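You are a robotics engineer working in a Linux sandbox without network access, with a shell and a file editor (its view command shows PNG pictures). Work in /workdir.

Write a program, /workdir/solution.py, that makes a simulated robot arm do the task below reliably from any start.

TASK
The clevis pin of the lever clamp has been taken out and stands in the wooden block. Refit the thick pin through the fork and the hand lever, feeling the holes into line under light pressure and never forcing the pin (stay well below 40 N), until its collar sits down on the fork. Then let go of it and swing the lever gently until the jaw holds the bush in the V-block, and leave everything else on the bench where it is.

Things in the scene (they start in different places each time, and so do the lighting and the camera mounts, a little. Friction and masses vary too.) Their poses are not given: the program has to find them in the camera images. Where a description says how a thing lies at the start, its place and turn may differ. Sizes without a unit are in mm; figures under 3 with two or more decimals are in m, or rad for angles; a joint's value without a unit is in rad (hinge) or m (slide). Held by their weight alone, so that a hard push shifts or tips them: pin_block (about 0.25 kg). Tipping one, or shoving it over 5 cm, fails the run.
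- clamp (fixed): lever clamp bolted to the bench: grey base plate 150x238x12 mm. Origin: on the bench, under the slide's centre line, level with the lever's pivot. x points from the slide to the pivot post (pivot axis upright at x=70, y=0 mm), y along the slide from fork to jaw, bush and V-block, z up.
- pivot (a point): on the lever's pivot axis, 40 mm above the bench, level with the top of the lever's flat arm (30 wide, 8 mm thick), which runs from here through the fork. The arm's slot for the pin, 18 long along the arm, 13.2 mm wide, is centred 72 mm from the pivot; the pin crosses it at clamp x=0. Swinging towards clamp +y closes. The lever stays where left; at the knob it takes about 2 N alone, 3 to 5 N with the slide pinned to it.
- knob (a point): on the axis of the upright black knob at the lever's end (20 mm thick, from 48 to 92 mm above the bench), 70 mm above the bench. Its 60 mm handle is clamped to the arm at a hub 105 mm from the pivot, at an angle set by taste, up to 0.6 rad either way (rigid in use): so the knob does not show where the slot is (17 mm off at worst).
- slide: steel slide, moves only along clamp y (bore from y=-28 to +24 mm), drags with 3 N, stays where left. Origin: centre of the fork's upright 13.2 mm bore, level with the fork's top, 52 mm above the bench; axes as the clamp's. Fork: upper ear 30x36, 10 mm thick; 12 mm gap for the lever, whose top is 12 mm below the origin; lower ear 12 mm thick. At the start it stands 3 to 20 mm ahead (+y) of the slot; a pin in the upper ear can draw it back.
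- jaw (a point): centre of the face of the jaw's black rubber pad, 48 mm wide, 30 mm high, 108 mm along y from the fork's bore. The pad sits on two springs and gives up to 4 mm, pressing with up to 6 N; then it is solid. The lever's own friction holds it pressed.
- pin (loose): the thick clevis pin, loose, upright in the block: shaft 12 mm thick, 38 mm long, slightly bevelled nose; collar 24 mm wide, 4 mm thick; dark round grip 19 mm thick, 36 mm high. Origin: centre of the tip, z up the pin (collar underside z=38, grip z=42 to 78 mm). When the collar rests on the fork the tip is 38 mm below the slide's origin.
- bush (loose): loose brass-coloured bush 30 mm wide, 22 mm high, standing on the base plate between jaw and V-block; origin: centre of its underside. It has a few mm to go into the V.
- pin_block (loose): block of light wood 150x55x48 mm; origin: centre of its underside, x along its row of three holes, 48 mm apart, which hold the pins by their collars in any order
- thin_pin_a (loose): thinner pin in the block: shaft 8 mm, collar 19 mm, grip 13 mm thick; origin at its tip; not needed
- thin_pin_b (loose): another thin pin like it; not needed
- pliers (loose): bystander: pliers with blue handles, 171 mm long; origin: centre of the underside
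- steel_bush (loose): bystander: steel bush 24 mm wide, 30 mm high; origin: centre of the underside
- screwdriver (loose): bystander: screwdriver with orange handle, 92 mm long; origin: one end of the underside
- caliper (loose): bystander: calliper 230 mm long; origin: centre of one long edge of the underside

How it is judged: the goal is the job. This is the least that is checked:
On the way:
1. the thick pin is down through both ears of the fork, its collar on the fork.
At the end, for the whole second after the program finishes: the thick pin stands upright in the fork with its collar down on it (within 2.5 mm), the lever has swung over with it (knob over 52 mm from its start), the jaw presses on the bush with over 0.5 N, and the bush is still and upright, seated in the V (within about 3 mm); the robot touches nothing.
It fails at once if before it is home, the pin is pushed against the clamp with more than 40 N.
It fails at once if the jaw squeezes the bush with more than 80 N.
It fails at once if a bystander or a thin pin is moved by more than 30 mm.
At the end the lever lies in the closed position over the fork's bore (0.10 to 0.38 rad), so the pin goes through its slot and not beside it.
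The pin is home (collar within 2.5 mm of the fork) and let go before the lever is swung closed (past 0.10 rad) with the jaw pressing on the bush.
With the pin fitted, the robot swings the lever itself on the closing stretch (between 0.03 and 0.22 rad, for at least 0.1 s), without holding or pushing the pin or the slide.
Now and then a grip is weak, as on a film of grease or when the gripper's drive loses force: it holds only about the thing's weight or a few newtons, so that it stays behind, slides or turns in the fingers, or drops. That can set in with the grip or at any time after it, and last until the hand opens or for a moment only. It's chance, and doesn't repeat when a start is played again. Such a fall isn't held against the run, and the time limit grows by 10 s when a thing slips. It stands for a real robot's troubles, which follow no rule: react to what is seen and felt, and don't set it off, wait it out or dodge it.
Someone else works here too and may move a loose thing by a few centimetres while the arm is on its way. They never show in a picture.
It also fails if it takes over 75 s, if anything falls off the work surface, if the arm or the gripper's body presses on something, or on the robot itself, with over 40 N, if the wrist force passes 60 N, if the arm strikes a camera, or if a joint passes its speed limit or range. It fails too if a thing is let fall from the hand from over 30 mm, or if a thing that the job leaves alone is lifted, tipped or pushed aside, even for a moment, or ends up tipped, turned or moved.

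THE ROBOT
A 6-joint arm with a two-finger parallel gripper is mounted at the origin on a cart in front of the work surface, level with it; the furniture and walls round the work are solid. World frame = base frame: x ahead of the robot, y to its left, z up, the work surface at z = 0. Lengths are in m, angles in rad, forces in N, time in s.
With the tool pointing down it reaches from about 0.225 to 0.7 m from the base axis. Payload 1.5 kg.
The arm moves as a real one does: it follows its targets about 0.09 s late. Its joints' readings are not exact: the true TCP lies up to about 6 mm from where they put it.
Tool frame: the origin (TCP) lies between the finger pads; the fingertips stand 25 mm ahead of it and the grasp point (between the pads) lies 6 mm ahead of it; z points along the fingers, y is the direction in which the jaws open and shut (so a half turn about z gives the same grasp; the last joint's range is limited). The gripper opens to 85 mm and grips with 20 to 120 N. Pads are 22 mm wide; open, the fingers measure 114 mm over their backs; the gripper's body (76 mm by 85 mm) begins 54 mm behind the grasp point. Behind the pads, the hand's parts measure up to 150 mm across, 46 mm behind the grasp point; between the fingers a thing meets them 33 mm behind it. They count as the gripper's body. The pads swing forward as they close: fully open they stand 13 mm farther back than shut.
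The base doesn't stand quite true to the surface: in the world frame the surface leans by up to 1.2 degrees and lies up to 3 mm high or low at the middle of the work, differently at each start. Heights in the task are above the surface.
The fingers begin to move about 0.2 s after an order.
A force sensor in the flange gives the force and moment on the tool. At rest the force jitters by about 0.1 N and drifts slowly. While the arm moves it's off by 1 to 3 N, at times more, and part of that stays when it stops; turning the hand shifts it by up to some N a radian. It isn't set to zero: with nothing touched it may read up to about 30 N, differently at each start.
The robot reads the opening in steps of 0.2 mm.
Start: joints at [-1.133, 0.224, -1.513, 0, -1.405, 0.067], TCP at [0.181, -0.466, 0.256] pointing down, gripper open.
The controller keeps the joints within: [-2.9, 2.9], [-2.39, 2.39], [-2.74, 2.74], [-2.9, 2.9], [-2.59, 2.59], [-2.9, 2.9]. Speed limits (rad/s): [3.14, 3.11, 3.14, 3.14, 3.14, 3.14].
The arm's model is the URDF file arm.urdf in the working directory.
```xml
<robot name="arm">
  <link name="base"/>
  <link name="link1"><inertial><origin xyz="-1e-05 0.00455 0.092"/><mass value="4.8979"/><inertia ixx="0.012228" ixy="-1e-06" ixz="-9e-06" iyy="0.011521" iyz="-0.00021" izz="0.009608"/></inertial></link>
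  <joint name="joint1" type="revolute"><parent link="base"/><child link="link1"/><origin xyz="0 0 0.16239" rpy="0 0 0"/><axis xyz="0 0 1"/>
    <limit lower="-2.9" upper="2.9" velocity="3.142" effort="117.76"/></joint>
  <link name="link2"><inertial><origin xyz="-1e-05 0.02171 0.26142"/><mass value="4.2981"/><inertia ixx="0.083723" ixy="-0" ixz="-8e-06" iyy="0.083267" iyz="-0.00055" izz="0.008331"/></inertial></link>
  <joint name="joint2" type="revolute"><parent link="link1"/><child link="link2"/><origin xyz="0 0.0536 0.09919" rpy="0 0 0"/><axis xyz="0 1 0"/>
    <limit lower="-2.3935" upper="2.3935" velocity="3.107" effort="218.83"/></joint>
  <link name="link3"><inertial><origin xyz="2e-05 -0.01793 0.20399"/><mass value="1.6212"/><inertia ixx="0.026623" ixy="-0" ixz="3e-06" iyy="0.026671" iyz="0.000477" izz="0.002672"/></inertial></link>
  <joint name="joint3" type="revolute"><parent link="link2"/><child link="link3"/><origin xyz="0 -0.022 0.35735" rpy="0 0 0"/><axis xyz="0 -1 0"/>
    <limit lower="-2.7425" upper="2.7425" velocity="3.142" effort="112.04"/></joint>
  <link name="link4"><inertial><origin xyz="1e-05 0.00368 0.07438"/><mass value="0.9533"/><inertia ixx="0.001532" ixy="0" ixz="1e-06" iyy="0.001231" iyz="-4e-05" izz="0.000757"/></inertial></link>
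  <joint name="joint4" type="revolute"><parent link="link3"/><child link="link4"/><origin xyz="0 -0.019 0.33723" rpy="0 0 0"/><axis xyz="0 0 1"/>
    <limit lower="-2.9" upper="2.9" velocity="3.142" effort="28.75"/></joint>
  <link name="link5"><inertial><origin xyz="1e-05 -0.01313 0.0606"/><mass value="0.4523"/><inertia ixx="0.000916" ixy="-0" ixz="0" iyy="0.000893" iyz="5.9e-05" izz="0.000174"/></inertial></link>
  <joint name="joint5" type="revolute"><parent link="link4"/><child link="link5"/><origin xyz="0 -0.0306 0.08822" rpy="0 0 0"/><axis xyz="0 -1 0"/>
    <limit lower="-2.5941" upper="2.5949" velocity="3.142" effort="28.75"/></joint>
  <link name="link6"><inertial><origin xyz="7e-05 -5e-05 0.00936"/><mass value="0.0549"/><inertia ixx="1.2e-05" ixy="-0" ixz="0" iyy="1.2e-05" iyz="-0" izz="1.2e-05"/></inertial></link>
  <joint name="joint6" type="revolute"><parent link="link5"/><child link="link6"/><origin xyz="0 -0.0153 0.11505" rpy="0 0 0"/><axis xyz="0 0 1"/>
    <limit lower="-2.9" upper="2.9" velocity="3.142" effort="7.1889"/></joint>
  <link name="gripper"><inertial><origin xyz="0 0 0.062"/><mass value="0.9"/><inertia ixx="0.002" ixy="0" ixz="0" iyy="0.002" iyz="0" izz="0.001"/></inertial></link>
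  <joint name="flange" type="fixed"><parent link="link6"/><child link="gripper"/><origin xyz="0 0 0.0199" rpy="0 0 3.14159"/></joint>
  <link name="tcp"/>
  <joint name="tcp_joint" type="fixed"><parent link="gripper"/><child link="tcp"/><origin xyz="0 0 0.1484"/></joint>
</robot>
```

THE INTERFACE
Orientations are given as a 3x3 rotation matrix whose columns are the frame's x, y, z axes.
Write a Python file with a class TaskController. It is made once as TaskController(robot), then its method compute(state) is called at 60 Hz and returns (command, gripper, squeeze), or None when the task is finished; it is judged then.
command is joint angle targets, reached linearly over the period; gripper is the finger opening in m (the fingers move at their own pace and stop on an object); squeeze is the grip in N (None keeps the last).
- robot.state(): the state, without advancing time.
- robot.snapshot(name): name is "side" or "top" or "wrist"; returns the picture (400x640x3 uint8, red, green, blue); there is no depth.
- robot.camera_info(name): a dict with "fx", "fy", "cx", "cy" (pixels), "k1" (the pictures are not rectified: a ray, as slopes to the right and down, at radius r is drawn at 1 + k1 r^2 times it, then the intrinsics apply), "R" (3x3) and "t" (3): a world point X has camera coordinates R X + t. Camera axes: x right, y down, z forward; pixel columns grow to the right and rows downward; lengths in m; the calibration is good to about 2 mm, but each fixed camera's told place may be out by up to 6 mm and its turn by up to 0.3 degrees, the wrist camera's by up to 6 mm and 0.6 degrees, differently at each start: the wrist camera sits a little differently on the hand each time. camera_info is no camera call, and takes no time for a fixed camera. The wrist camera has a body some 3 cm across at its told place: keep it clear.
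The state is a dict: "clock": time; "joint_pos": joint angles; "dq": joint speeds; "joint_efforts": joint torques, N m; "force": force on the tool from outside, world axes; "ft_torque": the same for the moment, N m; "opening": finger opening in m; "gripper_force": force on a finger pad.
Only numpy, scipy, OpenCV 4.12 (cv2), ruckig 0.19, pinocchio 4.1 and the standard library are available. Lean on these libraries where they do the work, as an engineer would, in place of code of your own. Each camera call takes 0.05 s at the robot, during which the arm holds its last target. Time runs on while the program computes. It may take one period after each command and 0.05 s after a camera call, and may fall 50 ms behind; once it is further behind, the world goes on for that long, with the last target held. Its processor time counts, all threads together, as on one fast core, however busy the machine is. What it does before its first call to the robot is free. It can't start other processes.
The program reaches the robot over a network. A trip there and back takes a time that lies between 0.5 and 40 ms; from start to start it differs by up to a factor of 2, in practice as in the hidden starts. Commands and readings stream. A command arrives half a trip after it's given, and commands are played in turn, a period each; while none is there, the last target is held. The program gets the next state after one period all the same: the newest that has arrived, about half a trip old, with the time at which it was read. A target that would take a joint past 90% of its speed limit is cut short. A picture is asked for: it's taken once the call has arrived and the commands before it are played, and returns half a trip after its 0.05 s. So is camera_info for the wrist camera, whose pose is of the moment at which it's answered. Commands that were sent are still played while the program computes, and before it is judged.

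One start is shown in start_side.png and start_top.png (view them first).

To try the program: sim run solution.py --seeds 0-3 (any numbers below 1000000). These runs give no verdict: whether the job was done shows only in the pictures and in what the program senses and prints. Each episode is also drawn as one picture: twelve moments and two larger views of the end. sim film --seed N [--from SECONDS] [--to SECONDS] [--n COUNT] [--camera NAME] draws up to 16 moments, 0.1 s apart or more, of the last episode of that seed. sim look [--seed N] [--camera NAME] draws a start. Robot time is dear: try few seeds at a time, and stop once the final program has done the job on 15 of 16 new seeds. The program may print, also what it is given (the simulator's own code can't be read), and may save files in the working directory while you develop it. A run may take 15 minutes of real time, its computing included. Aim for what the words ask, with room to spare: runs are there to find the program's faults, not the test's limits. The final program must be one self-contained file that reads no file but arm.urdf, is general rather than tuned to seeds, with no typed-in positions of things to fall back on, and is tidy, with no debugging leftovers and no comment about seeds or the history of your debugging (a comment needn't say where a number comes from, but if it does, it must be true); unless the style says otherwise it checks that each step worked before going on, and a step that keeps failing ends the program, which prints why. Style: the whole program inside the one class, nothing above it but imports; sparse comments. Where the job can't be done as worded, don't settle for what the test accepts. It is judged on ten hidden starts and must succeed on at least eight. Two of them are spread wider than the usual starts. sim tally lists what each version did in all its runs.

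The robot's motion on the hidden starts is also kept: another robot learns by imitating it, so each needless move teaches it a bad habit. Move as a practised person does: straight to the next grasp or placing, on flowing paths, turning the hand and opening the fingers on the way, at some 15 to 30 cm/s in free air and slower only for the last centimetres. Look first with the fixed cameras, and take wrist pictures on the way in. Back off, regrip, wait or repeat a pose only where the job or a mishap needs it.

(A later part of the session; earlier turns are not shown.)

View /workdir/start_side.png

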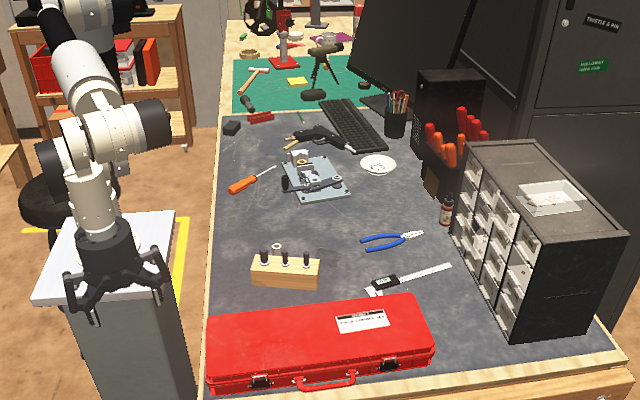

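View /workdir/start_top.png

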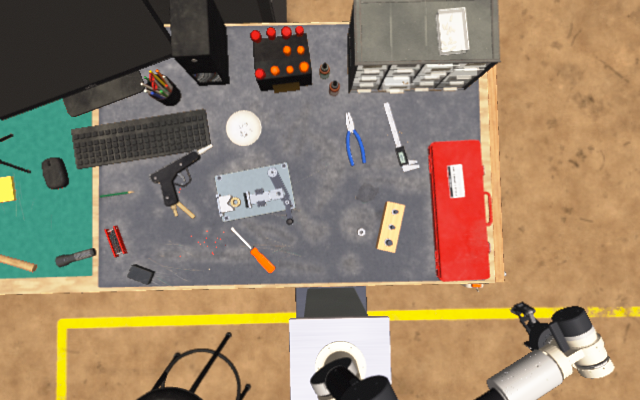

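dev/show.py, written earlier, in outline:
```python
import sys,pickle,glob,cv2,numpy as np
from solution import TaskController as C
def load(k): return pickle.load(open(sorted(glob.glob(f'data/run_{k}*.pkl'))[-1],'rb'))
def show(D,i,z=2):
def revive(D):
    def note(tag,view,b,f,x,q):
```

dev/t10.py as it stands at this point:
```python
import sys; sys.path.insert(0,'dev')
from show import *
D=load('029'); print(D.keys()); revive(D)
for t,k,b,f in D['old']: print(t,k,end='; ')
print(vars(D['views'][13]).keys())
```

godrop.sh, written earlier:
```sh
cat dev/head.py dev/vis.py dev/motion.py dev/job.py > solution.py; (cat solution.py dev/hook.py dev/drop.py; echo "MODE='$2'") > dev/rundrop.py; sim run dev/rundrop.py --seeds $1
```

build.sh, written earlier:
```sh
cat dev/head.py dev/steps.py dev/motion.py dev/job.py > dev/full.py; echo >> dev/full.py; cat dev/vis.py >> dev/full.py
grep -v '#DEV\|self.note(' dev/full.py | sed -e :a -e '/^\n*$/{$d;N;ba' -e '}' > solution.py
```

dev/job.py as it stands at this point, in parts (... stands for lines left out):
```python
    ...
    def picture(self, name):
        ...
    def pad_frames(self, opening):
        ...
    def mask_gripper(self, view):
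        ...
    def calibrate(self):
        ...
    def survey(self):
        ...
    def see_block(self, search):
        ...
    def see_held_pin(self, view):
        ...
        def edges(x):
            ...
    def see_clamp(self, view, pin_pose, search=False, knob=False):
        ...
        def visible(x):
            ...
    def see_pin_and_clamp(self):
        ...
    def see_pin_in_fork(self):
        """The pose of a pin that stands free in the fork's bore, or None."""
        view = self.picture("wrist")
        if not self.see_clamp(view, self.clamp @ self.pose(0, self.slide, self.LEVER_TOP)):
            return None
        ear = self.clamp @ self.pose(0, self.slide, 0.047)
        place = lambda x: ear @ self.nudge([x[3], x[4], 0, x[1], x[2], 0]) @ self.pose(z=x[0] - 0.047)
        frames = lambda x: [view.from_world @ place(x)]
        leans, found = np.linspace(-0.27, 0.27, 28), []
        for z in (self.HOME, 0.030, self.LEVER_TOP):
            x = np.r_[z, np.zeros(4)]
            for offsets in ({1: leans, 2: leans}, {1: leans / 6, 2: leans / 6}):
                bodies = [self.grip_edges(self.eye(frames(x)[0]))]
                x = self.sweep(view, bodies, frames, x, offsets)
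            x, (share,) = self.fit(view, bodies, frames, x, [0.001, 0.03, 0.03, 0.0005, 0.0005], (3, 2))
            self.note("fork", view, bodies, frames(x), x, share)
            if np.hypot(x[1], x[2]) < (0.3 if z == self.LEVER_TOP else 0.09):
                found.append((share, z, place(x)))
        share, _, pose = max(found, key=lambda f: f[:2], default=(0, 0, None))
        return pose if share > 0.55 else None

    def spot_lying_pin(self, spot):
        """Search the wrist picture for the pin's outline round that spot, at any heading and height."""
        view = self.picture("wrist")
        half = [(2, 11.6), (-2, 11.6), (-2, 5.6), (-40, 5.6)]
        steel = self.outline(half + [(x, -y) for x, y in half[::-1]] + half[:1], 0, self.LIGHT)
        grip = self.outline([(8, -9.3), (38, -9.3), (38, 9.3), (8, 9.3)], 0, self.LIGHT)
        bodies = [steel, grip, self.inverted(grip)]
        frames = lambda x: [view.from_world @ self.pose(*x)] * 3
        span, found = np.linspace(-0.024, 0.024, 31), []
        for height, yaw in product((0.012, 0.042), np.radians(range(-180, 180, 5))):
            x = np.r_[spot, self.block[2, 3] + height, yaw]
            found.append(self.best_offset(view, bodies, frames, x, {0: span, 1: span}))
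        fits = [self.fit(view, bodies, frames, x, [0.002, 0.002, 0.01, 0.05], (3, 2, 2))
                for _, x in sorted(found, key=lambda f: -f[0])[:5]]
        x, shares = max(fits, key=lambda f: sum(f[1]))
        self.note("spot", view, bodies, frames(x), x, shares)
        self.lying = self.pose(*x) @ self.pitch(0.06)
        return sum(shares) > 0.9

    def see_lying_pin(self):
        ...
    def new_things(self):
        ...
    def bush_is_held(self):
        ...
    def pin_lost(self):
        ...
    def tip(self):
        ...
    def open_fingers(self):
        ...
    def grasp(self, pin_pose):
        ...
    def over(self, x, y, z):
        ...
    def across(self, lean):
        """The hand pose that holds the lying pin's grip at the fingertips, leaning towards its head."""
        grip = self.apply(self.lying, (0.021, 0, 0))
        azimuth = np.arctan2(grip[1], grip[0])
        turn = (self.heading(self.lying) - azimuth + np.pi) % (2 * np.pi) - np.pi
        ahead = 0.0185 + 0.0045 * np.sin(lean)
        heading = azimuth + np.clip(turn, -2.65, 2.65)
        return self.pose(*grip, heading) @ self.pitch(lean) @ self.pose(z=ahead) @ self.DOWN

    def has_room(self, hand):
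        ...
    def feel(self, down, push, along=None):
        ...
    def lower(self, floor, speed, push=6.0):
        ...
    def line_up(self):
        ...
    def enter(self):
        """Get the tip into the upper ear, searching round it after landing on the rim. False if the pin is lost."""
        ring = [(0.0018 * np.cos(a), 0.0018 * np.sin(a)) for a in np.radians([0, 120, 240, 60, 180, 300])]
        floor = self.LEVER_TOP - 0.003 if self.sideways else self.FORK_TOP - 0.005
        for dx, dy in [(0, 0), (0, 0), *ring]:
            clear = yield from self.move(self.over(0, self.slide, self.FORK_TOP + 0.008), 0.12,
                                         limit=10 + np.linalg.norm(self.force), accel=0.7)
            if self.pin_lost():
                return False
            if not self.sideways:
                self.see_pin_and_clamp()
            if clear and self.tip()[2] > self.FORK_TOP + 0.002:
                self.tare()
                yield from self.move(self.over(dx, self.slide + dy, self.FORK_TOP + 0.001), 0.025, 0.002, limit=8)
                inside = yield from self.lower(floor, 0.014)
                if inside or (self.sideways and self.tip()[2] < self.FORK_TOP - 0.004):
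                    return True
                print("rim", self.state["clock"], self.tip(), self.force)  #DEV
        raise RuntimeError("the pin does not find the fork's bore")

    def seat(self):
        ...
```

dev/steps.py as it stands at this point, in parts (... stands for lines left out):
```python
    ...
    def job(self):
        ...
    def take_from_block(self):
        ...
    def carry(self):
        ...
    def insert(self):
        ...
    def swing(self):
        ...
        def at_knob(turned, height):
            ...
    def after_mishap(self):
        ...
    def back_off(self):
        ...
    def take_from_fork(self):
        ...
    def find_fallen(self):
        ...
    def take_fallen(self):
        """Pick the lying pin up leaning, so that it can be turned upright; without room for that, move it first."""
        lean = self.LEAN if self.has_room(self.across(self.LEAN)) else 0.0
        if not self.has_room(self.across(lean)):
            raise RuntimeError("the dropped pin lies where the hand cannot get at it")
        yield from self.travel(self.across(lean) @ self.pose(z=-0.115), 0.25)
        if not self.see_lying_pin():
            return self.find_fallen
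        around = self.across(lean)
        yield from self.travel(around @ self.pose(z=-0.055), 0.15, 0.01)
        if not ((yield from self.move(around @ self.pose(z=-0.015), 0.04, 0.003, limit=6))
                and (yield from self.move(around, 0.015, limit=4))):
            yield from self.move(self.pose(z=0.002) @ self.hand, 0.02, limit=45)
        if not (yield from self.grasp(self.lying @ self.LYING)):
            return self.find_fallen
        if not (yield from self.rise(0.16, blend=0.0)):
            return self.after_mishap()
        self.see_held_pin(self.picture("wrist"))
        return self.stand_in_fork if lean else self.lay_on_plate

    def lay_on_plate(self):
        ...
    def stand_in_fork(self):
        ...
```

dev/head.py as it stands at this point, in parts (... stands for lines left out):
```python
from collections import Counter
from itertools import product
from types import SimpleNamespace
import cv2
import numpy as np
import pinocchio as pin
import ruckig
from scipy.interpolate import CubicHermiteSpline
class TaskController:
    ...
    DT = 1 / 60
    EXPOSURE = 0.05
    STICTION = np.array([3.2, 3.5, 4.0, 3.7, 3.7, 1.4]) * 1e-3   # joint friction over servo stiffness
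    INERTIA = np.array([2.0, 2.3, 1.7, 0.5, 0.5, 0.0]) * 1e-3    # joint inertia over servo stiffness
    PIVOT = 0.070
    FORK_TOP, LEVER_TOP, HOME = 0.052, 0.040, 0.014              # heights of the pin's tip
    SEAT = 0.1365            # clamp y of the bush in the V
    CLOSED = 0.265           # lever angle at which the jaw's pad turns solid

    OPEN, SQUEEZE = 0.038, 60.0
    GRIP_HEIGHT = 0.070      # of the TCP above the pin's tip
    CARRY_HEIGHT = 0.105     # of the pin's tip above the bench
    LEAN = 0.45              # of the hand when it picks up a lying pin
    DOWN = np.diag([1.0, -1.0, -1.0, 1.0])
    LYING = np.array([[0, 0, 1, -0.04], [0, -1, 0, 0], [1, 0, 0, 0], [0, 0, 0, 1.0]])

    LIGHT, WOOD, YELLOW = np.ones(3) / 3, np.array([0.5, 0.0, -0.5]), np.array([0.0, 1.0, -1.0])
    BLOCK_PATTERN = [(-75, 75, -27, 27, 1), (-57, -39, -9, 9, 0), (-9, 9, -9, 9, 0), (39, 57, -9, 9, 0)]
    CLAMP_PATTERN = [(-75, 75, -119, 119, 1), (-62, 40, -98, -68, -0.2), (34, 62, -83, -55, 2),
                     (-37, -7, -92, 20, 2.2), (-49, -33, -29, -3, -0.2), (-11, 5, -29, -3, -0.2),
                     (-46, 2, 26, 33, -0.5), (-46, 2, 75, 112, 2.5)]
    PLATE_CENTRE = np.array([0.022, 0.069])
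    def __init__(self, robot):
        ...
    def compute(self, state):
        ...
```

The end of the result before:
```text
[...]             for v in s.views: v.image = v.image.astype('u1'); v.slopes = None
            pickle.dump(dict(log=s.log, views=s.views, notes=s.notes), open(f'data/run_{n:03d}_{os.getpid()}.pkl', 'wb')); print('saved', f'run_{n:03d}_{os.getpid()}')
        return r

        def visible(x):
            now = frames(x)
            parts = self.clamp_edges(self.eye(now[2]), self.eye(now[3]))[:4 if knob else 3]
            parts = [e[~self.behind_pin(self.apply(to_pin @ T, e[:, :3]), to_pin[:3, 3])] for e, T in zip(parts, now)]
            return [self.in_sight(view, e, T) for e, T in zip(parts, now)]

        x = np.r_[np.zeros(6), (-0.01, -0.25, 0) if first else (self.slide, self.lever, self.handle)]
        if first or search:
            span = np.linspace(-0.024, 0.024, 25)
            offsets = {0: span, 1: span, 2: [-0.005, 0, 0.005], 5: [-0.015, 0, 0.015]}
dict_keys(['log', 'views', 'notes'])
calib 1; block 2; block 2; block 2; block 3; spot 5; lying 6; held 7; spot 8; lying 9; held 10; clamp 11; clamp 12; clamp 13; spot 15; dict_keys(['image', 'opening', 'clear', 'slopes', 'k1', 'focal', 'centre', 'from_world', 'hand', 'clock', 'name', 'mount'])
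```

```bash
cd /workdir && cat > dev/t10.py <<'E'
import sys; sys.path.insert(0,'dev')
from show import *
import importlib.util
sp=importlib.util.spec_from_file_location('f','dev/full.py');m=importlib.util.module_from_spec(sp);sp.loader.exec_module(m)
import show; show.v.__class__=m.TaskController
np.set_printoptions(precision=4, suppress=True, linewidth=200)
D=load('029'); revive(D)
def st(k):
    t,_,b,f=[n for n in D['old'] if n[1]==k and n[0]=='clamp'][-1]
    W=np.linalg.inv(D['views'][k].from_world);cl=W@f[0]
    return cl,(np.linalg.inv(f[0])@f[1])[1,3],-v.heading(np.linalg.inv(f[0])@f[2])
for k in (11,12,13): c=st(k);print(k,c[0][:3,3],c[1:])
for search in (False,True):
    v.clamp,v.slide,v.lever=st(12);v.handle=0
    w=D['views'][13]
    print(v.see_clamp(w,v.clamp@v.pose(0,v.slide,v.LEVER_TOP),search=search))
v.picture=lambda n:w
print(v.see_pin_in_fork())
bury(D)
cv2.imwrite('/tmp/a.png',np.vstack([show.show(D,13)]))
E
python3 dev/t10.py
```

```text
11 [0.5533 0.0817 0.0041] (np.float64(-0.002275457626704395), np.float64(-0.18340386855712762))
12 [0.5491 0.0853 0.0011] (np.float64(-0.0022504828859232218), np.float64(-0.18533016067457067))
13 [0.5531 0.0816 0.0035] (np.float64(-0.002439721041622913), np.float64(-0.21301440389584733))
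  clamp [   4.6   -2.8    2.6   -6.3  -18.4    6.5   -2.4 -213.     0. ] [0.94 0.94 0.32]
False
  clamp [   4.7   -2.8    2.7   -6.6  -18.5    6.5   -2.4 -183.8    0. ] [0.93 0.95 1.  ]
True
  clamp [  -0.    -0.     0.    -0.2   -0.2   -0.1   -2.4 -184.     0. ] [0.93 0.93 1.  ]
  fork [ 14.6 -21.1 160.1  -2.6   0.1] 0.38
  fork [ 31.1   1.8 -60.2  -0.7   0.1] 0.7
  fork [41.2 -3.9 18.6 -1.1  0.3] 0.98
[[ 0.9792  0.2015  0.0237  0.5517]
 [-0.2012  0.9795 -0.0133  0.0792]
 [-0.0259  0.0083  0.9996  0.0448]
 [ 0.      0.      0.      1.    ]]
```

```bash
cd /workdir && cat > dev/t11.py <<'E'
import sys,io,contextlib; sys.path.insert(0,'dev')
from show import *
for k in range(11,31):
    D=load(f'{k:03d}')
    if not any(n[0]=='spot' for n in D['notes']): continue
    revive(D)
    for t,i,b,f in D['old']:
        if t=='spot' and len(b)==3:
            x,s=v.fit(D['views'][i],b,lambda x:[T@v.pose(x[0]) for T in f],np.zeros(1),[1e-5],(2,))
            print(k,i,np.round(s,2))
E
python3 dev/t11.py
```

```text
17 5 [0.89 0.   0.85]
26 5 [0.89 0.   0.85]
27 7 [0.87 0.   0.77]
28 5 [0.91 0.46 0.42]
28 8 [0.93 0.19 0.73]
28 11 [0.91 0.15 0.69]
28 14 [0.8  0.   0.81]
28 17 [0.85 0.08 0.81]
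29 5 [0.91 0.46 0.42]
29 8 [0.85 0.19 0.77]
29 15 [0.24 0.27 0.31]
30 7 [0.57 0.   0.69]
30 10 [0.83 0.5  0.38]
```

```bash
cd /workdir && cat > /tmp/e.py <<'E'
import sys; sys.path.insert(0,'dev')
from sub import *
sub('dev/job.py',"self.pose(0, self.slide, self.LEVER_TOP)):","self.pose(0, self.slide, self.LEVER_TOP), search=True):",
"return sum(shares) > 0.9","return shares[0] > 0.4 and sum(shares) > 0.9",
"for dx, dy in [(0, 0), (0, 0), *ring]:","for dx, dy in [(0, 0)] * (1 if self.sideways else 2) + ring:")
E
cat dev/sub.py; python3 /tmp/e.py; sh dev/godrop.sh 10 carry 2>&1 | tail -70
```

```text
def sub(f,*pairs):
    s=open(f).read()
    for a,b in zip(pairs[::2],pairs[1::2]):
        assert a in s,a
        s=s.replace(a,b)
    open(f,'w').write(s)
def between(f,a,b,new):
    s=open(f).read();i=s.index(a);j=s.index(b,i) if b else len(s)
    open(f,'w').write(s[:i]+new+s[j:])
seed 10: ran (13.51 s, 0.47 s of it while the program computed)
  peaks (forces smoothed over 0.04 s; joint_speed as a share of its limit): {'wrist_N': 6.89, 'joint_speed': 0.29}
  printed:
      0.00 calib [-3.6 -3.2  3.2  5.8 -0.4 -3. ] [0.97 0.95]
    STEP take_from_block 0.0
      1.82 block [-0.2 -0.  -0.2 -0.8  7.2 -0.4 -0.2  0.1] [1. 1.]
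      1.82 block [ 0.   0.1  0.   1.6 -0.9  0.1 -3.  -0.9] [1.  0.3]
      1.82 block [-0.   0.  -0.   0.4  0.6 -0.1  3.1 -0.6] [1.   0.34]
      2.55 block [-0.8 -0.1  0.1  0.2  0.  -0.9 -0.2  0. ] [0.97 0.89]
    STEP carry 4.1083
    DROP carry 0.58 5.0417
      5.61 held [   3.4    0.1    0.7 -181.4] [0.34 0.15]
      5.61 clamp [   6.4   -2.1    1.8   10.9    8.9    7.5   -2.2 -185.5    0. ] [0.96 0.91 0.98]
    The pin slipped out at 5.9 s
    STEP take_from_fork 5.8583
      6.59 clamp [   0.1    0.4    0.1    0.6   -2.3   -0.4   -4.  -184.8 -123.4] [0.93 0.7  1.  ]
      6.59 fork [ 13.8 134.3 -12.2   0.1   0.1] 0.21
      6.59 fork [ 29.8  72.  187.8  -0.1   0.2] 0.3
      6.59 fork [ 39.9 119.3 138.4  -0.2  -0.2] 0.19
    STEP find_fallen 6.5917
      11.89 spot [ 462.1  134.9   18.4 -794.8] [0.89 0.   0.85]
    STEP take_fallen 11.8917
    Stopped: the dropped pin lies where the hand cannot get at it
    saved run_031_3659
seed 10 drawn, picture: /workdir/pics/film_36_10.png
1 run
```

```bash
cd /workdir && cat dev/drop.py; python3 dev/show.py 031 6 7
```

View /tmp/a.png

```text


class TaskController(TaskController):
    """Dev only: opens the fingers once at a chosen point."""
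    fired = None
    def survey(s):
        super().survey()
        if MODE == 'moved': s.block = s.block @ s.pose(0.035, -0.03, 0, 0.25)
    def see_block(s, search):
        r = super().see_block(search)
        if MODE == 'moved' and search and r and not hasattr(s, 'once'):
            s.once = 1; D = s.pose(-0.02, 0.02); s.block = D @ s.block; s.stored = D @ s.stored
        return r
    def compute(s, st):
        r = super().compute(st)
        if r is None: return r
        if s.fired is None and s.held is not None:
            u = (s.stored[0, 3] * 7919.0) % 1
            a, b, h = s.stored[:2, 3], s.clamp[:2, 3], s.hand[:2, 3]
            frac = (h - a) @ (b - a) / ((b - a) @ (b - a)); z = s.tip()[2]
            if MODE == 'carry' and frac > 0.1 + 0.6 * u or MODE == 'block' and z > 0.016 or MODE == 'ear' and s.slide is not None and z < 0.046 - 0.014 * (u > 0.6) or MODE == 'hover' and s.slide is not None and z < 0.056:
                s.fired = st['clock']; print('DROP', MODE, round(frac, 2), st['clock'])
        if s.fired is not None and st['clock'] < s.fired + 0.3: return r[0], 0.0205, r[2]
        return r
```

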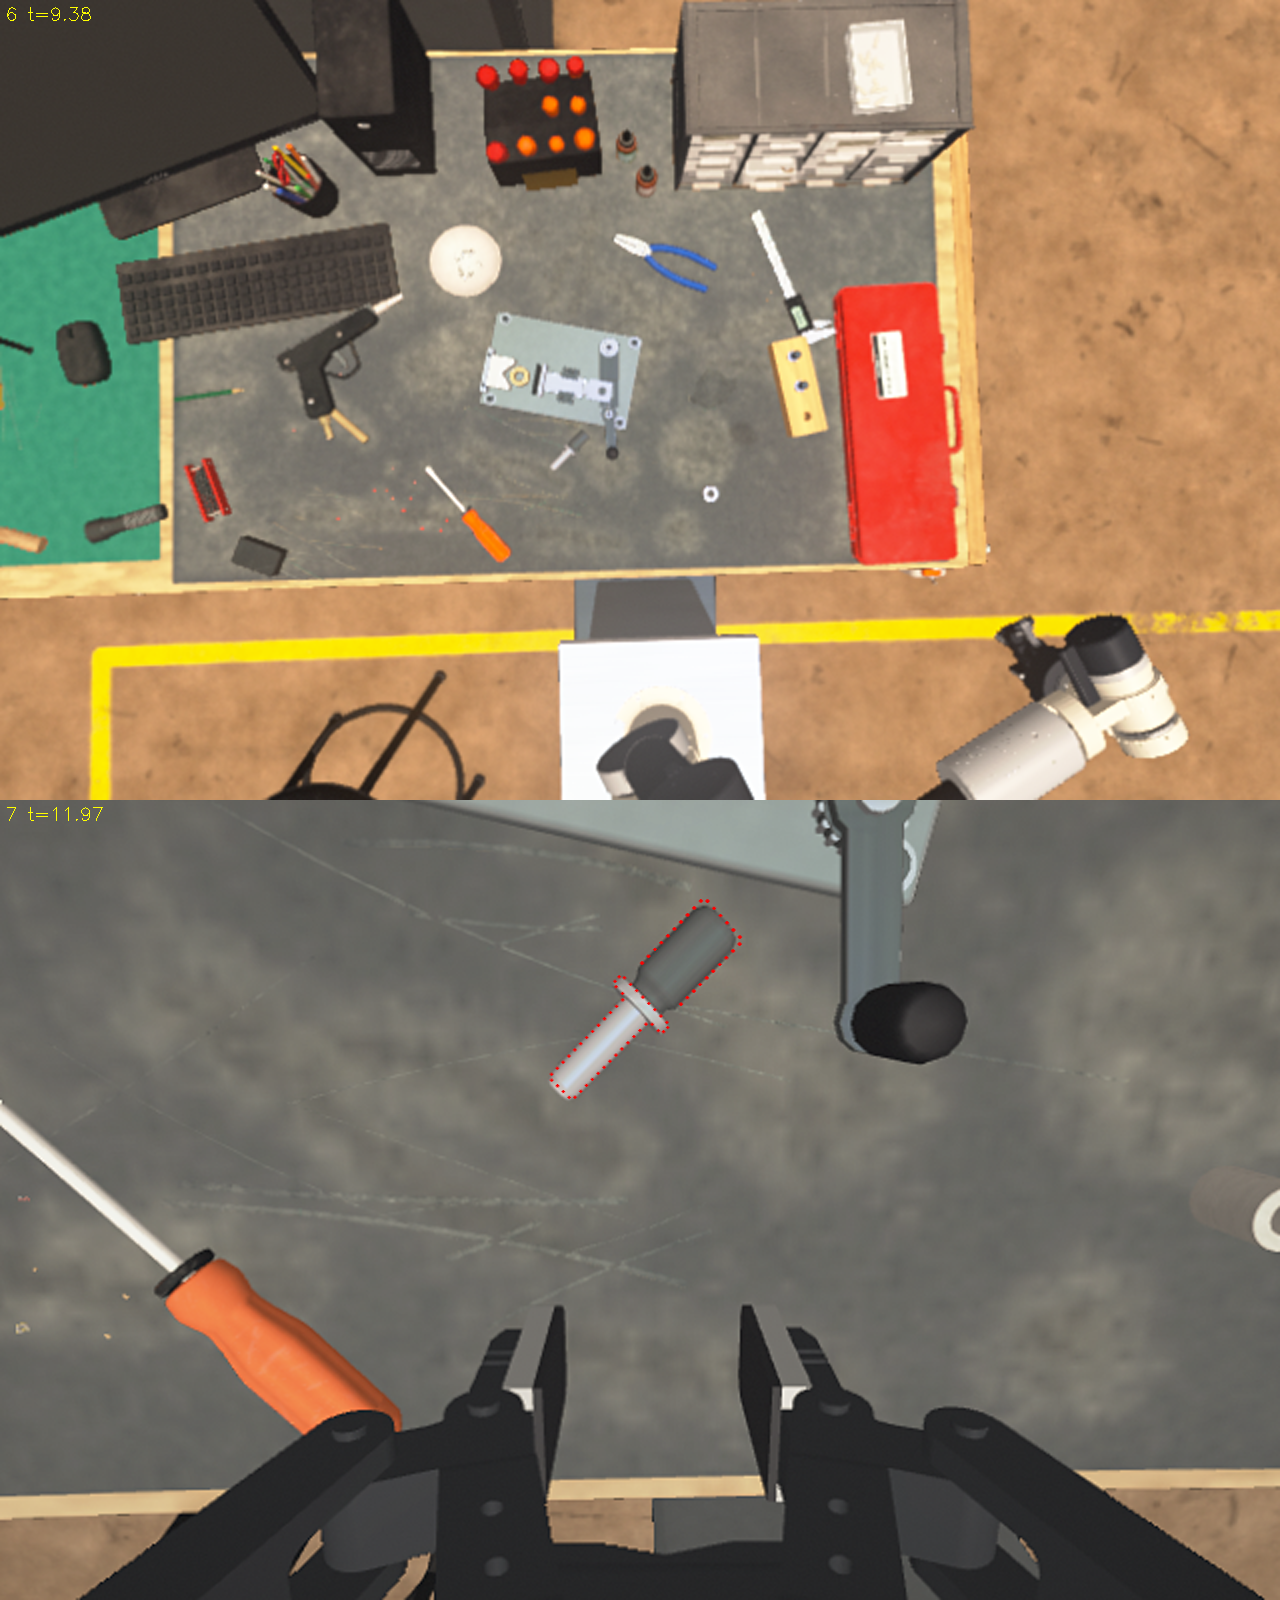

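```bash
cd /workdir && cat > dev/t12.py <<'E'
import sys; sys.path.insert(0,'dev')
from show import *
D=load('031')
def W(tag,j=0):
    t,k,b,f=[n for n in D['notes'] if n[0]==tag][-1]; return np.linalg.inv(D['views'][k].from_world)@f[j]
v.clamp=W('clamp');v.block=W('block');v.lying=W('spot')@v.pitch(0.06)
v.knob=(np.linalg.inv(v.clamp)@W('clamp',3))[:3,3];print(v.knob)
for l in (.45,0,-.2,-.3,-.45,-.6): print(l,v.has_room(v.across(l)))
# share of lying places within reach
rng=np.random.default_rng(0);R=[]
for i in range(1500):
    p=rng.uniform((-.16,-.16),(.13,.1))
    if -.04<p[0]<.03 and p[1]>-.05: continue
    v.lying=v.clamp@v.pose(*p,0.012+0.01*(-.053<p[0]<.097 and p[1]>-.05),rng.uniform(-np.pi,np.pi))
    R.append([v.has_room(v.across(l)) for l in (.45,0,-.45)])
R=np.array(R);print(R[:,0].mean(),R[:,:2].any(1).mean(),R.any(1).mean())
E
python3 dev/t12.py
```

```text
[-9.03850370e-02 -3.74952127e-02  7.11236625e-17]
0.45 False
0 False
-0.2 True
-0.3 True
-0.45 True
-0.6 True
0.5998463901689708 0.7350230414746544 0.804915514592934
```

```bash
cd /workdir && cat > /tmp/e.py <<'E'
import sys; sys.path.insert(0,'dev')
from sub import *
sub('dev/steps.py',"""        lean = self.LEAN if self.has_room(self.across(self.LEAN)) else 0.0
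        if not self.has_room(self.across(lean)):
""","""        lean = next((lean for lean in self.LEANS if self.has_room(self.across(lean))), None)
        if lean is None:
""","self.travel(self.across(lean) @ self.pose(z=-0.115), 0.25)","self.travel(self.across(max(lean, 0)) @ self.pose(z=-0.115), 0.25)",
"self.stand_in_fork if lean else","self.stand_in_fork if lean > 0 else")
sub('dev/head.py',"    LEAN = 0.45              # of the hand when it picks up a lying pin","    LEANS = 0.45, 0.0, -0.3  # of the hand when it picks up a lying pin, best first")
sub('dev/job.py',"0.0045 * np.sin(lean)","0.0045 * abs(np.sin(lean))")
sub('dev/drop.py',"u = (s.stored[0, 3] * 7919.0) % 1","u = 0.79")
E
python3 /tmp/e.py; grep -n "LEAN" dev/{head,steps,job,vis,motion}.py; sh dev/godrop.sh 10 carry 2>&1 | tail -70
```

```text
dev/head.py:28:    LEANS = 0.45, 0.0, -0.3  # of the hand when it picks up a lying pin, best first
dev/steps.py:141:        lean = next((lean for lean in self.LEANS if self.has_room(self.across(lean))), None)
seed 10: ran (47.72 s, 0.72 s of it while the program computed)
  peaks (forces smoothed over 0.04 s; joint_speed as a share of its limit): {'wrist_N': 12.82, 'joint_speed': 0.44}
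  printed:
      0.00 calib [-3.6 -3.2  3.2  5.8 -0.4 -3. ] [0.97 0.95]
    STEP take_from_block 0.0
      1.82 block [-0.2 -0.  -0.2 -0.8  7.2 -0.4 -0.2  0.1] [1. 1.]
      1.82 block [ 0.   0.1  0.   1.6 -0.9  0.1 -3.  -0.9] [1.  0.3]
      1.82 block [-0.   0.  -0.   0.4  0.6 -0.1  3.1 -0.6] [1.   0.34]
      2.49 block [-0.7 -0.1  0.2  0.3  0.1 -0.8 -0.3  0. ] [0.97 0.92]
    STEP carry 4.05
    DROP carry 0.58 4.9833
      5.55 held [   3.5    0.1    0.1 -193.1] [0.34 0.12]
      5.55 clamp [   6.4   -2.1    1.8   11.4    8.4    7.5   -2.2 -182.3    0. ] [0.95 0.94 0.98]
    The pin slipped out at 5.8 s
    STEP take_from_fork 5.7583
      6.49 clamp [  -0.     0.3    0.1   -0.8   -0.7   -0.3   -3.2 -184.7 -132.2] [0.94 0.77 1.  ]
      6.49 fork [ 13.8 157.4  -7.7   0.    0.5] 0.21
      6.49 fork [ 30.  102.4 202.   -0.1   0.1] 0.26
      6.49 fork [ 40.1 127.4 194.5  -0.    0.1] 0.34
    STEP find_fallen 6.4917
      11.82 spot [ 458.6  148.4   18.7 -829.6] [0.87 0.   0.81]
    STEP take_fallen 11.825
      13.08 lying [-0.1 -0.8 -2.1 22.3  1.2] [0.93 0.5 ]
      17.57 held [ 0.6 -0.5 -0.5 96.5] [0.81 0.5 ]
    STEP lay_on_plate 17.575
      22.62 spot [  652.    179.4    18.  -1785.1] [0.93 0.46 0.42]
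    STEP take_fallen 22.6167
      23.77 lying [ 1.2  0.9  8.3  8.4 -2.4] [0.64 0.5 ]
      28.19 held [ 0.2 -0.1 -0.3 10.6] [0.69 0.5 ]
    STEP stand_in_fork 28.1917
      31.18 clamp [  -3.6    1.5   -4.8    7.6   15.7   -9.2   -3.  -206.2 -132.2] [0.61 1.   0.92]
    STEP take_from_fork 34.75
      36.67 clamp [   3.6   -1.7    4.7   -7.1  -16.9    9.5   -2.2 -183.7 -132.2] [0.95 0.94 1.  ]
      36.67 fork [ 14.1  22.  160.5  -1.5   0.9] 0.43
      36.67 fork [ 31.8   7.  -56.6  -0.3   0.3] 0.72
      36.67 fork [41.1 -0.1 20.5 -1.   0.3] 1.0
      38.12 held [ 0.1 -0.  -0.1 -0.7] [1.   0.42]
      38.12 clamp [  -0.3   -0.3   -0.3    1.9   -0.2   -0.    -2.2 -184.5 -132.2] [0.99 0.87 1.  ]
    STEP insert 38.5833
    stop 41.45 [-0.     -0.0124  0.0156] [-2.0164 -2.157   8.3286]
      41.45 held [-0.1 -0.  -0.3  2.1] [1.   0.35]
      41.45 clamp [  -0.2   -0.2    0.2   -0.3    1.3   -0.1  -12.  -186.3 -132.2] [0.98 1.   1.  ]
    Pin home at 41.5 s
    STEP swing 41.8333
      42.75 clamp [   0.3    1.1    1.3    0.8   -1.9   -0.2  -12.  -183.5  -88.2] [0.98 1.   1.   0.97]
    swung 45.475 0.2887062744173491 [-8.1208 -8.7165  2.4271]
      46.24 clamp [  0.5   0.9  -0.7   0.1  -3.4   0.9  17.7 265.5 -88.2] [0.93 1.   1.  ]
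      46.24 bush [-0.4 -0.7] 0.78
    Done: lever at 0.27 rad, bush 0.8 mm from its seat, pad pressed in 4.8 mm
    saved run_032_3755
seed 10 drawn, picture: /workdir/pics/film_37_10.png
1 run
```

```bash
cd /workdir && sh dev/build.sh; wc -l solution.py; awk 'length>120' solution.py; grep -n "DEV\|note(\|seed\|debug" solution.py; grep -n "print(" solution.py; python3 -m pyflakes solution.py 2>&1 | head; sim run solution.py --seeds 100-103
```

```text
1013 solution.py
69:            print("Stopped:", reason)
116:        print(f"Pin home at {self.state['clock']:.1f} s")
159:        print(f"The pin slipped out at {self.state['clock']:.1f} s")
169:        print(f"Unexpected touch at {self.state['clock']:.1f} s")
206:        print("No fallen pin to be seen; trying the block")
617:        print(f"{'Done' if held else 'Not closed'}: lever at {self.lever:.2f} rad, "
seed 100: ran (17.17 s)
  peaks (forces smoothed over 0.04 s; joint_speed as a share of its limit): {'wrist_N': 13.22, 'joint_speed': 0.26}
  printed:
    Pin home at 10.9 s
    Done: lever at 0.27 rad, bush 0.7 mm from its seat, pad pressed in 4.8 mm
seed 101: ran (16.05 s, 0.07 s of it while the program computed)
  peaks (forces smoothed over 0.04 s; joint_speed as a share of its limit): {'wrist_N': 12.61, 'joint_speed': 0.29}
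  printed:
    Pin home at 9.9 s
    Done: lever at 0.27 rad, bush 0.5 mm from its seat, pad pressed in 4.7 mm
seed 102: ran (15.87 s, 0.05 s of it while the program computed)
  peaks (forces smoothed over 0.04 s; joint_speed as a share of its limit): {'wrist_N': 11.65, 'joint_speed': 0.26}
  printed:
    Pin home at 9.8 s
    Done: lever at 0.26 rad, bush 0.7 mm from its seat, pad pressed in 4.6 mm
seed 103: ran (16.67 s, 0.08 s of it while the program computed)
  peaks (forces smoothed over 0.04 s; joint_speed as a share of its limit): {'wrist_N': 12.82, 'joint_speed': 0.29}
  printed:
    Pin home at 10.5 s
    Done: lever at 0.27 rad, bush 0.6 mm from its seat, pad pressed in 4.8 mm
seed 100 drawn, picture: /workdir/pics/film_41_100.png
seed 101 drawn, picture: /workdir/pics/film_41_101.png
seed 102 drawn, picture: /workdir/pics/film_41_102.png
seed 103 drawn, picture: /workdir/pics/film_41_103.png
4 run
```

View /workdir/pics/film_41_100.png

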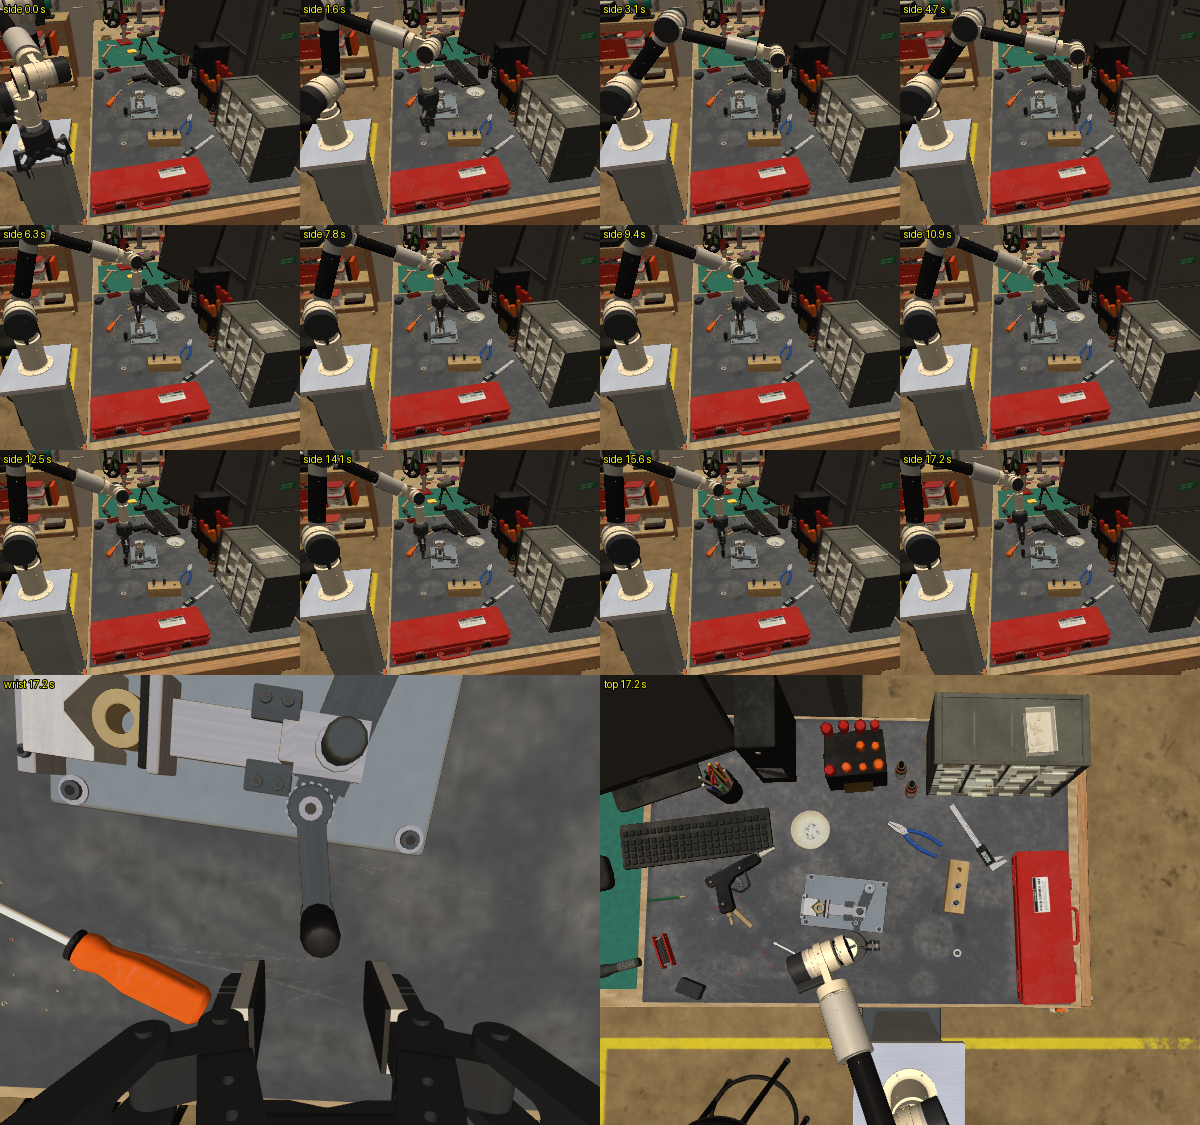

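```bash
cd /workdir && sim run solution.py --seeds 104-109
```

```text
seed 104: ran (16.18 s, 0.12 s of it while the program computed)
  peaks (forces smoothed over 0.04 s; joint_speed as a share of its limit): {'wrist_N': 12.22, 'joint_speed': 0.3}
  printed:
    Pin home at 10.0 s
    Done: lever at 0.27 rad, bush 0.8 mm from its seat, pad pressed in 5.1 mm
seed 105: ran (16.32 s, 0.07 s of it while the program computed)
  peaks (forces smoothed over 0.04 s; joint_speed as a share of its limit): {'wrist_N': 13.03, 'joint_speed': 0.28}
  printed:
    Pin home at 10.1 s
    Done: lever at 0.27 rad, bush 0.6 mm from its seat, pad pressed in 4.8 mm
seed 106: ran (16.5 s)
  peaks (forces smoothed over 0.04 s; joint_speed as a share of its limit): {'wrist_N': 12.87, 'joint_speed': 0.25}
  printed:
    Pin home at 10.2 s
    Done: lever at 0.27 rad, bush 0.7 mm from its seat, pad pressed in 5.0 mm
seed 107: ran (16.53 s, 0.08 s of it while the program computed)
  peaks (forces smoothed over 0.04 s; joint_speed as a share of its limit): {'wrist_N': 12.75, 'joint_speed': 0.29}
  printed:
    Pin home at 10.4 s
    Done: lever at 0.27 rad, bush 0.7 mm from its seat, pad pressed in 4.8 mm
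seed 108: ran (16.58 s)
  peaks (forces smoothed over 0.04 s; joint_speed as a share of its limit): {'wrist_N': 12.22, 'joint_speed': 0.27}
  printed:
    Pin home at 10.5 s
    Done: lever at 0.26 rad, bush 0.7 mm from its seat, pad pressed in 4.6 mm
seed 109: ran (16.02 s, 0.17 s of it while the program computed)
  peaks (forces smoothed over 0.04 s; joint_speed as a share of its limit): {'wrist_N': 12.44, 'joint_speed': 0.26}
  printed:
    Pin home at 10.0 s
    Done: lever at 0.27 rad, bush 0.6 mm from its seat, pad pressed in 4.7 mm
seed 104 drawn, picture: /workdir/pics/film_47_104.png
seed 105 drawn, picture: /workdir/pics/film_47_105.png
seed 106 drawn, picture: /workdir/pics/film_47_106.png
seed 107 drawn, picture: /workdir/pics/film_47_107.png
seed 108 drawn, picture: /workdir/pics/film_47_108.png
seed 109 drawn, picture: /workdir/pics/film_47_109.png
6 run
```

```bash
cd /workdir && sim run solution.py --seeds 110-115; sim tally | tail -6
```

```text
seed 110: ran (16.89 s, 0.15 s of it while the program computed)
  peaks (forces smoothed over 0.04 s; joint_speed as a share of its limit): {'wrist_N': 12.99, 'joint_speed': 0.26}
  printed:
    Pin home at 10.7 s
    Done: lever at 0.27 rad, bush 1.2 mm from its seat, pad pressed in 5.3 mm
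seed 111: ran (15.89 s, 0.11 s of it while the program computed)
  peaks (forces smoothed over 0.04 s; joint_speed as a share of its limit): {'wrist_N': 13.16, 'joint_speed': 0.27}
  printed:
    Pin home at 9.8 s
    Done: lever at 0.27 rad, bush 0.9 mm from its seat, pad pressed in 5.2 mm
seed 112: ran (17.3 s, 0.14 s of it while the program computed)
  peaks (forces smoothed over 0.04 s; joint_speed as a share of its limit): {'wrist_N': 12.14, 'joint_speed': 0.48}
  printed:
    Pin home at 11.0 s
    Done: lever at 0.27 rad, bush 0.6 mm from its seat, pad pressed in 4.8 mm
seed 113: ran (16.52 s, 0.23 s of it while the program computed)
  peaks (forces smoothed over 0.04 s; joint_speed as a share of its limit): {'wrist_N': 11.55, 'joint_speed': 0.22}
  printed:
    Pin home at 10.2 s
    Done: lever at 0.27 rad, bush 0.5 mm from its seat, pad pressed in 4.7 mm
seed 114: ran (15.83 s, 0.07 s of it while the program computed)
  peaks (forces smoothed over 0.04 s; joint_speed as a share of its limit): {'wrist_N': 13.4, 'joint_speed': 0.25}
  printed:
    Pin home at 9.7 s
    Done: lever at 0.27 rad, bush 0.5 mm from its seat, pad pressed in 4.7 mm
seed 115: ran (16.58 s, 0.07 s of it while the program computed)
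  peaks (forces smoothed over 0.04 s; joint_speed as a share of its limit): {'wrist_N': 12.75, 'joint_speed': 0.24}
  printed:
    Pin home at 10.3 s
    Done: lever at 0.27 rad, bush 0.7 mm from its seat, pad pressed in 4.8 mm
seed 110 drawn, picture: /workdir/pics/film_53_110.png
seed 111 drawn, picture: /workdir/pics/film_53_111.png
seed 112 drawn, picture: /workdir/pics/film_53_112.png
seed 113 drawn, picture: /workdir/pics/film_53_113.png
seed 114 drawn, picture: /workdir/pics/film_53_114.png
seed 115 drawn, picture: /workdir/pics/film_53_115.png
6 run
version 15, dev/rundrop.py: 1 runs, on seeds 16; peak wrist force 13 N, highest fall 0 mm, largest shift of a thing to be left alone 0 mm
version 16, dev/rundrop.py: 3 runs, on seeds 8,10-11; peak wrist force 29 N, highest fall 65 mm, largest shift of a thing to be left alone 0 mm
version 17, dev/rundrop.py: 2 runs, on seeds 10-11; peak wrist force 13 N, highest fall 65 mm, largest shift of a thing to be left alone 0 mm
version 18, dev/rundrop.py: 1 runs, on seeds 10; peak wrist force 7 N, highest fall 107 mm, largest shift of a thing to be left alone 0 mm
version 19, dev/rundrop.py: 1 runs, on seeds 10; peak wrist force 13 N, highest fall 126 mm, largest shift of a thing to be left alone 0 mm
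version 20, solution.py as it stands: 16 runs, on seeds 100-115; peak wrist force 13 N, highest fall 0 mm, largest shift of a thing to be left alone 1 mm
```

```bash
cd /workdir && python3 -c "
import cv2,glob,numpy as np
ims=[]
for s in range(100,116):
    im=cv2.imread(glob.glob(f'pics/film_*_{s}.png')[-1])[675:975,:600].copy();cv2.putText(im,str(s),(500,280),0,.9,(0,255,255),2);ims.append(cv2.resize(im,(480,240)))
cv2.imwrite('/tmp/a.png',np.vstack([np.hstack(ims[i:i+4]) for i in range(0,16,4)]))"; sim film --seed 112 --from 0 --to 5.5 --n 12 --camera top; sim tally
```

View /tmp/a.png

```text
picture: /workdir/pics/part_3_112.png
versions 1-8: 21 runs
version 9, dev/rundrop.py: 1 runs, on seeds 9; peak wrist force 12 N, highest fall 82 mm, largest shift of a thing to be left alone 0 mm
version 10, dev/rundrop.py: 1 runs, on seeds 12; peak wrist force 8 N, highest fall 9 mm, largest shift of a thing to be left alone 0 mm
version 11, dev/rundrop.py: 2 runs, on seeds 13-14; peak wrist force 28 N, highest fall 5 mm, largest shift of a thing to be left alone 0 mm
version 12, dev/rundrop.py: 1 runs, on seeds 15; peak wrist force 14 N, highest fall 2 mm, largest shift of a thing to be left alone 0 mm
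version 13, dev/run.py: 2 runs, on seeds 20,38; peak wrist force 13 N, highest fall 0 mm, largest shift of a thing to be left alone 0 mm
version 14, dev/rundrop.py: 1 runs, on seeds 12; peak wrist force 12 N, highest fall 14 mm, largest shift of a thing to be left alone 0 mm
version 15, dev/rundrop.py: 1 runs, on seeds 16; peak wrist force 13 N, highest fall 0 mm, largest shift of a thing to be left alone 0 mm
version 16, dev/rundrop.py: 3 runs, on seeds 8,10-11; peak wrist force 29 N, highest fall 65 mm, largest shift of a thing to be left alone 0 mm
version 17, dev/rundrop.py: 2 runs, on seeds 10-11; peak wrist force 13 N, highest fall 65 mm, largest shift of a thing to be left alone 0 mm
version 18, dev/rundrop.py: 1 runs, on seeds 10; peak wrist force 7 N, highest fall 107 mm, largest shift of a thing to be left alone 0 mm
version 19, dev/rundrop.py: 1 runs, on seeds 10; peak wrist force 13 N, highest fall 126 mm, largest shift of a thing to be left alone 0 mm
version 20, solution.py as it stands: 16 runs, on seeds 100-115; peak wrist force 13 N, highest fall 0 mm, largest shift of a thing to be left alone 1 mm
```

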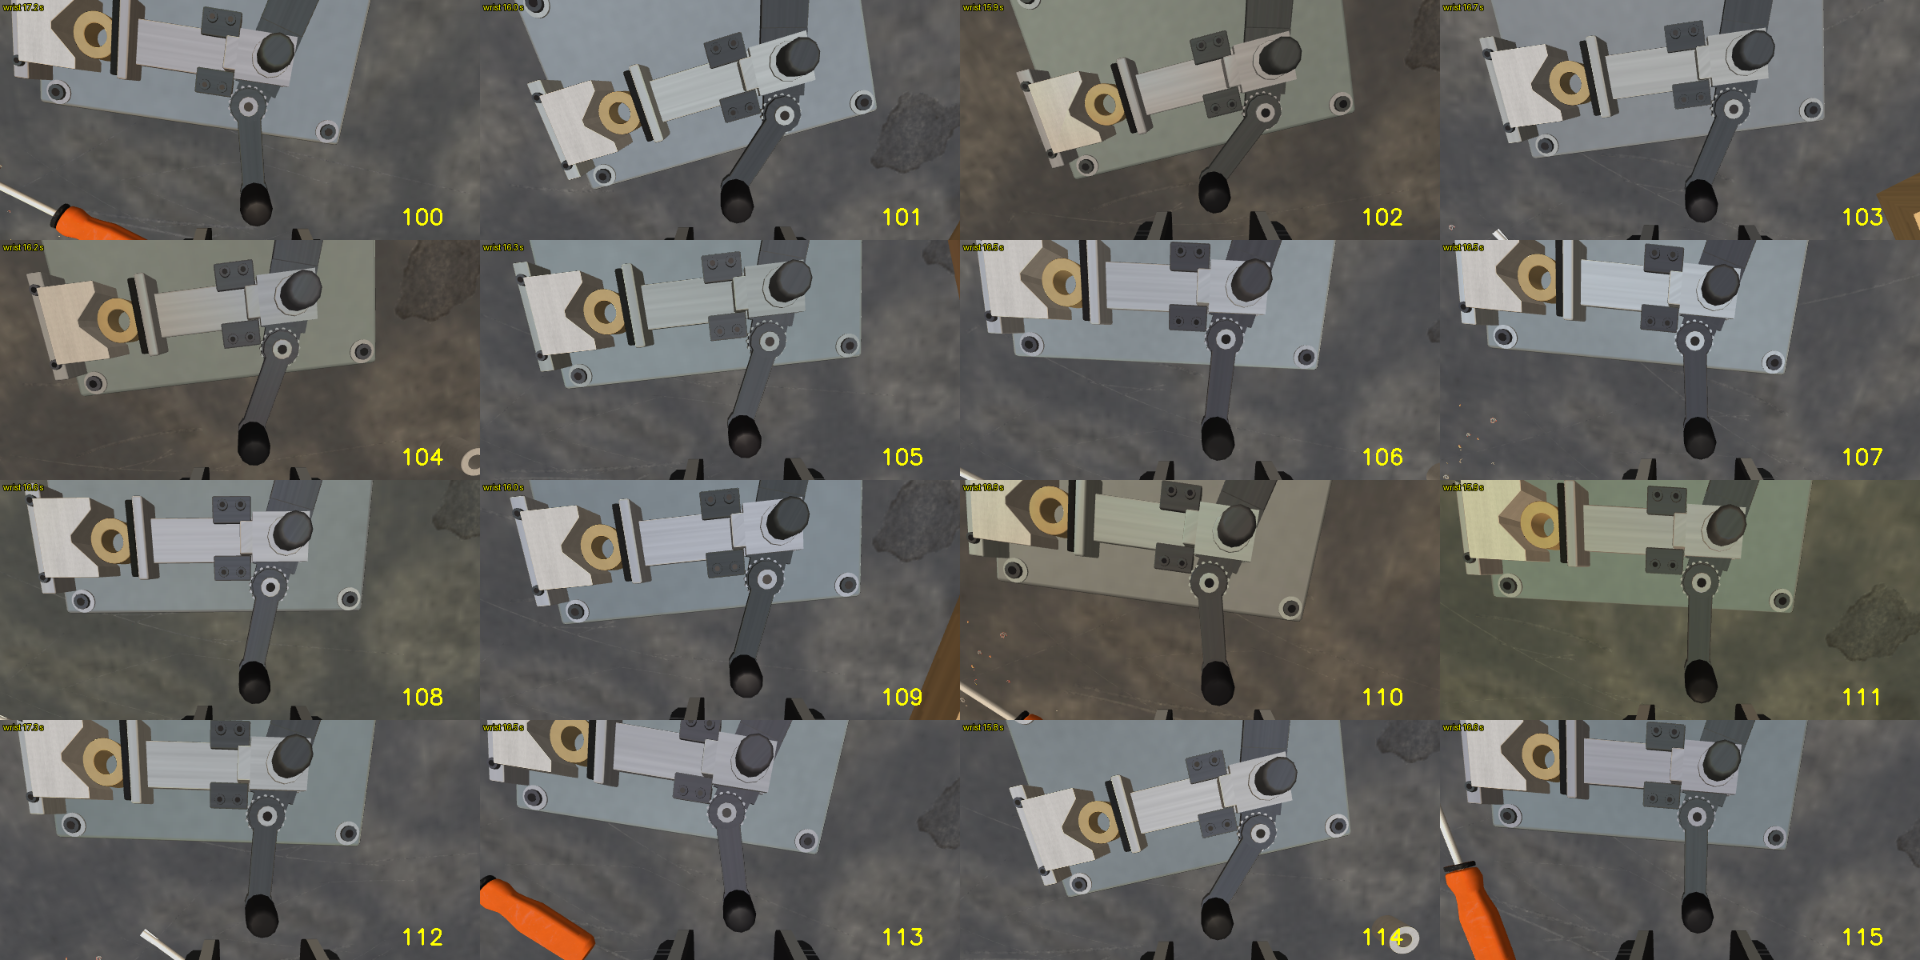

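View /workdir/pics/part_3_112.png

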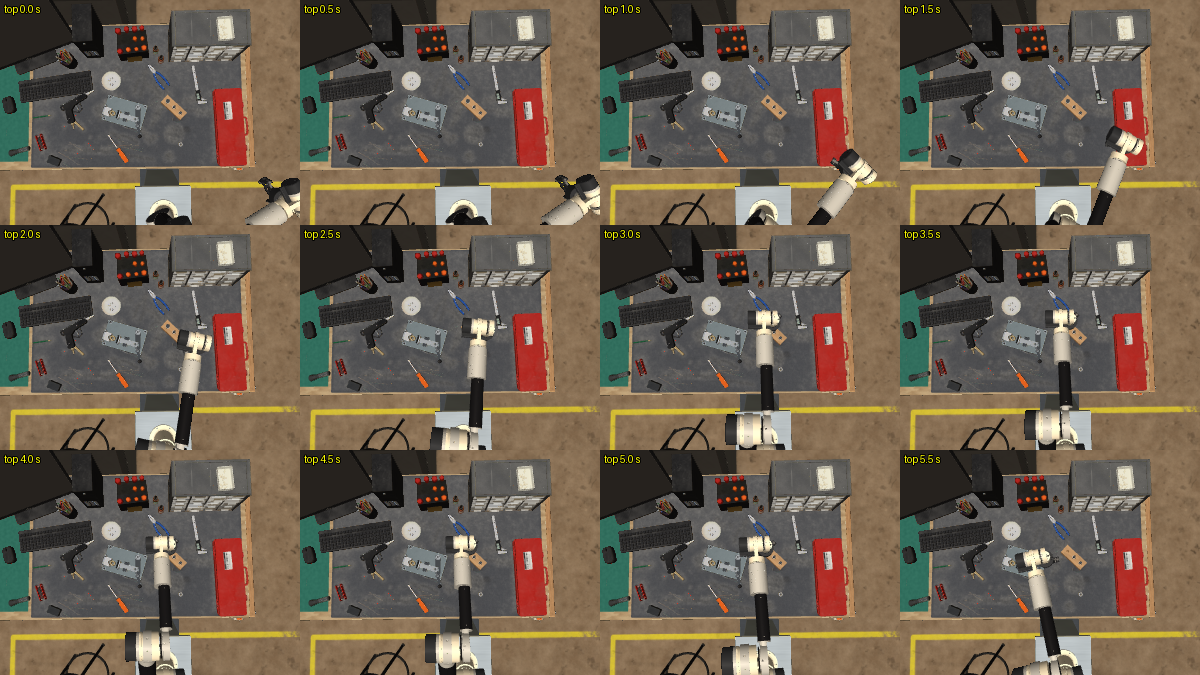

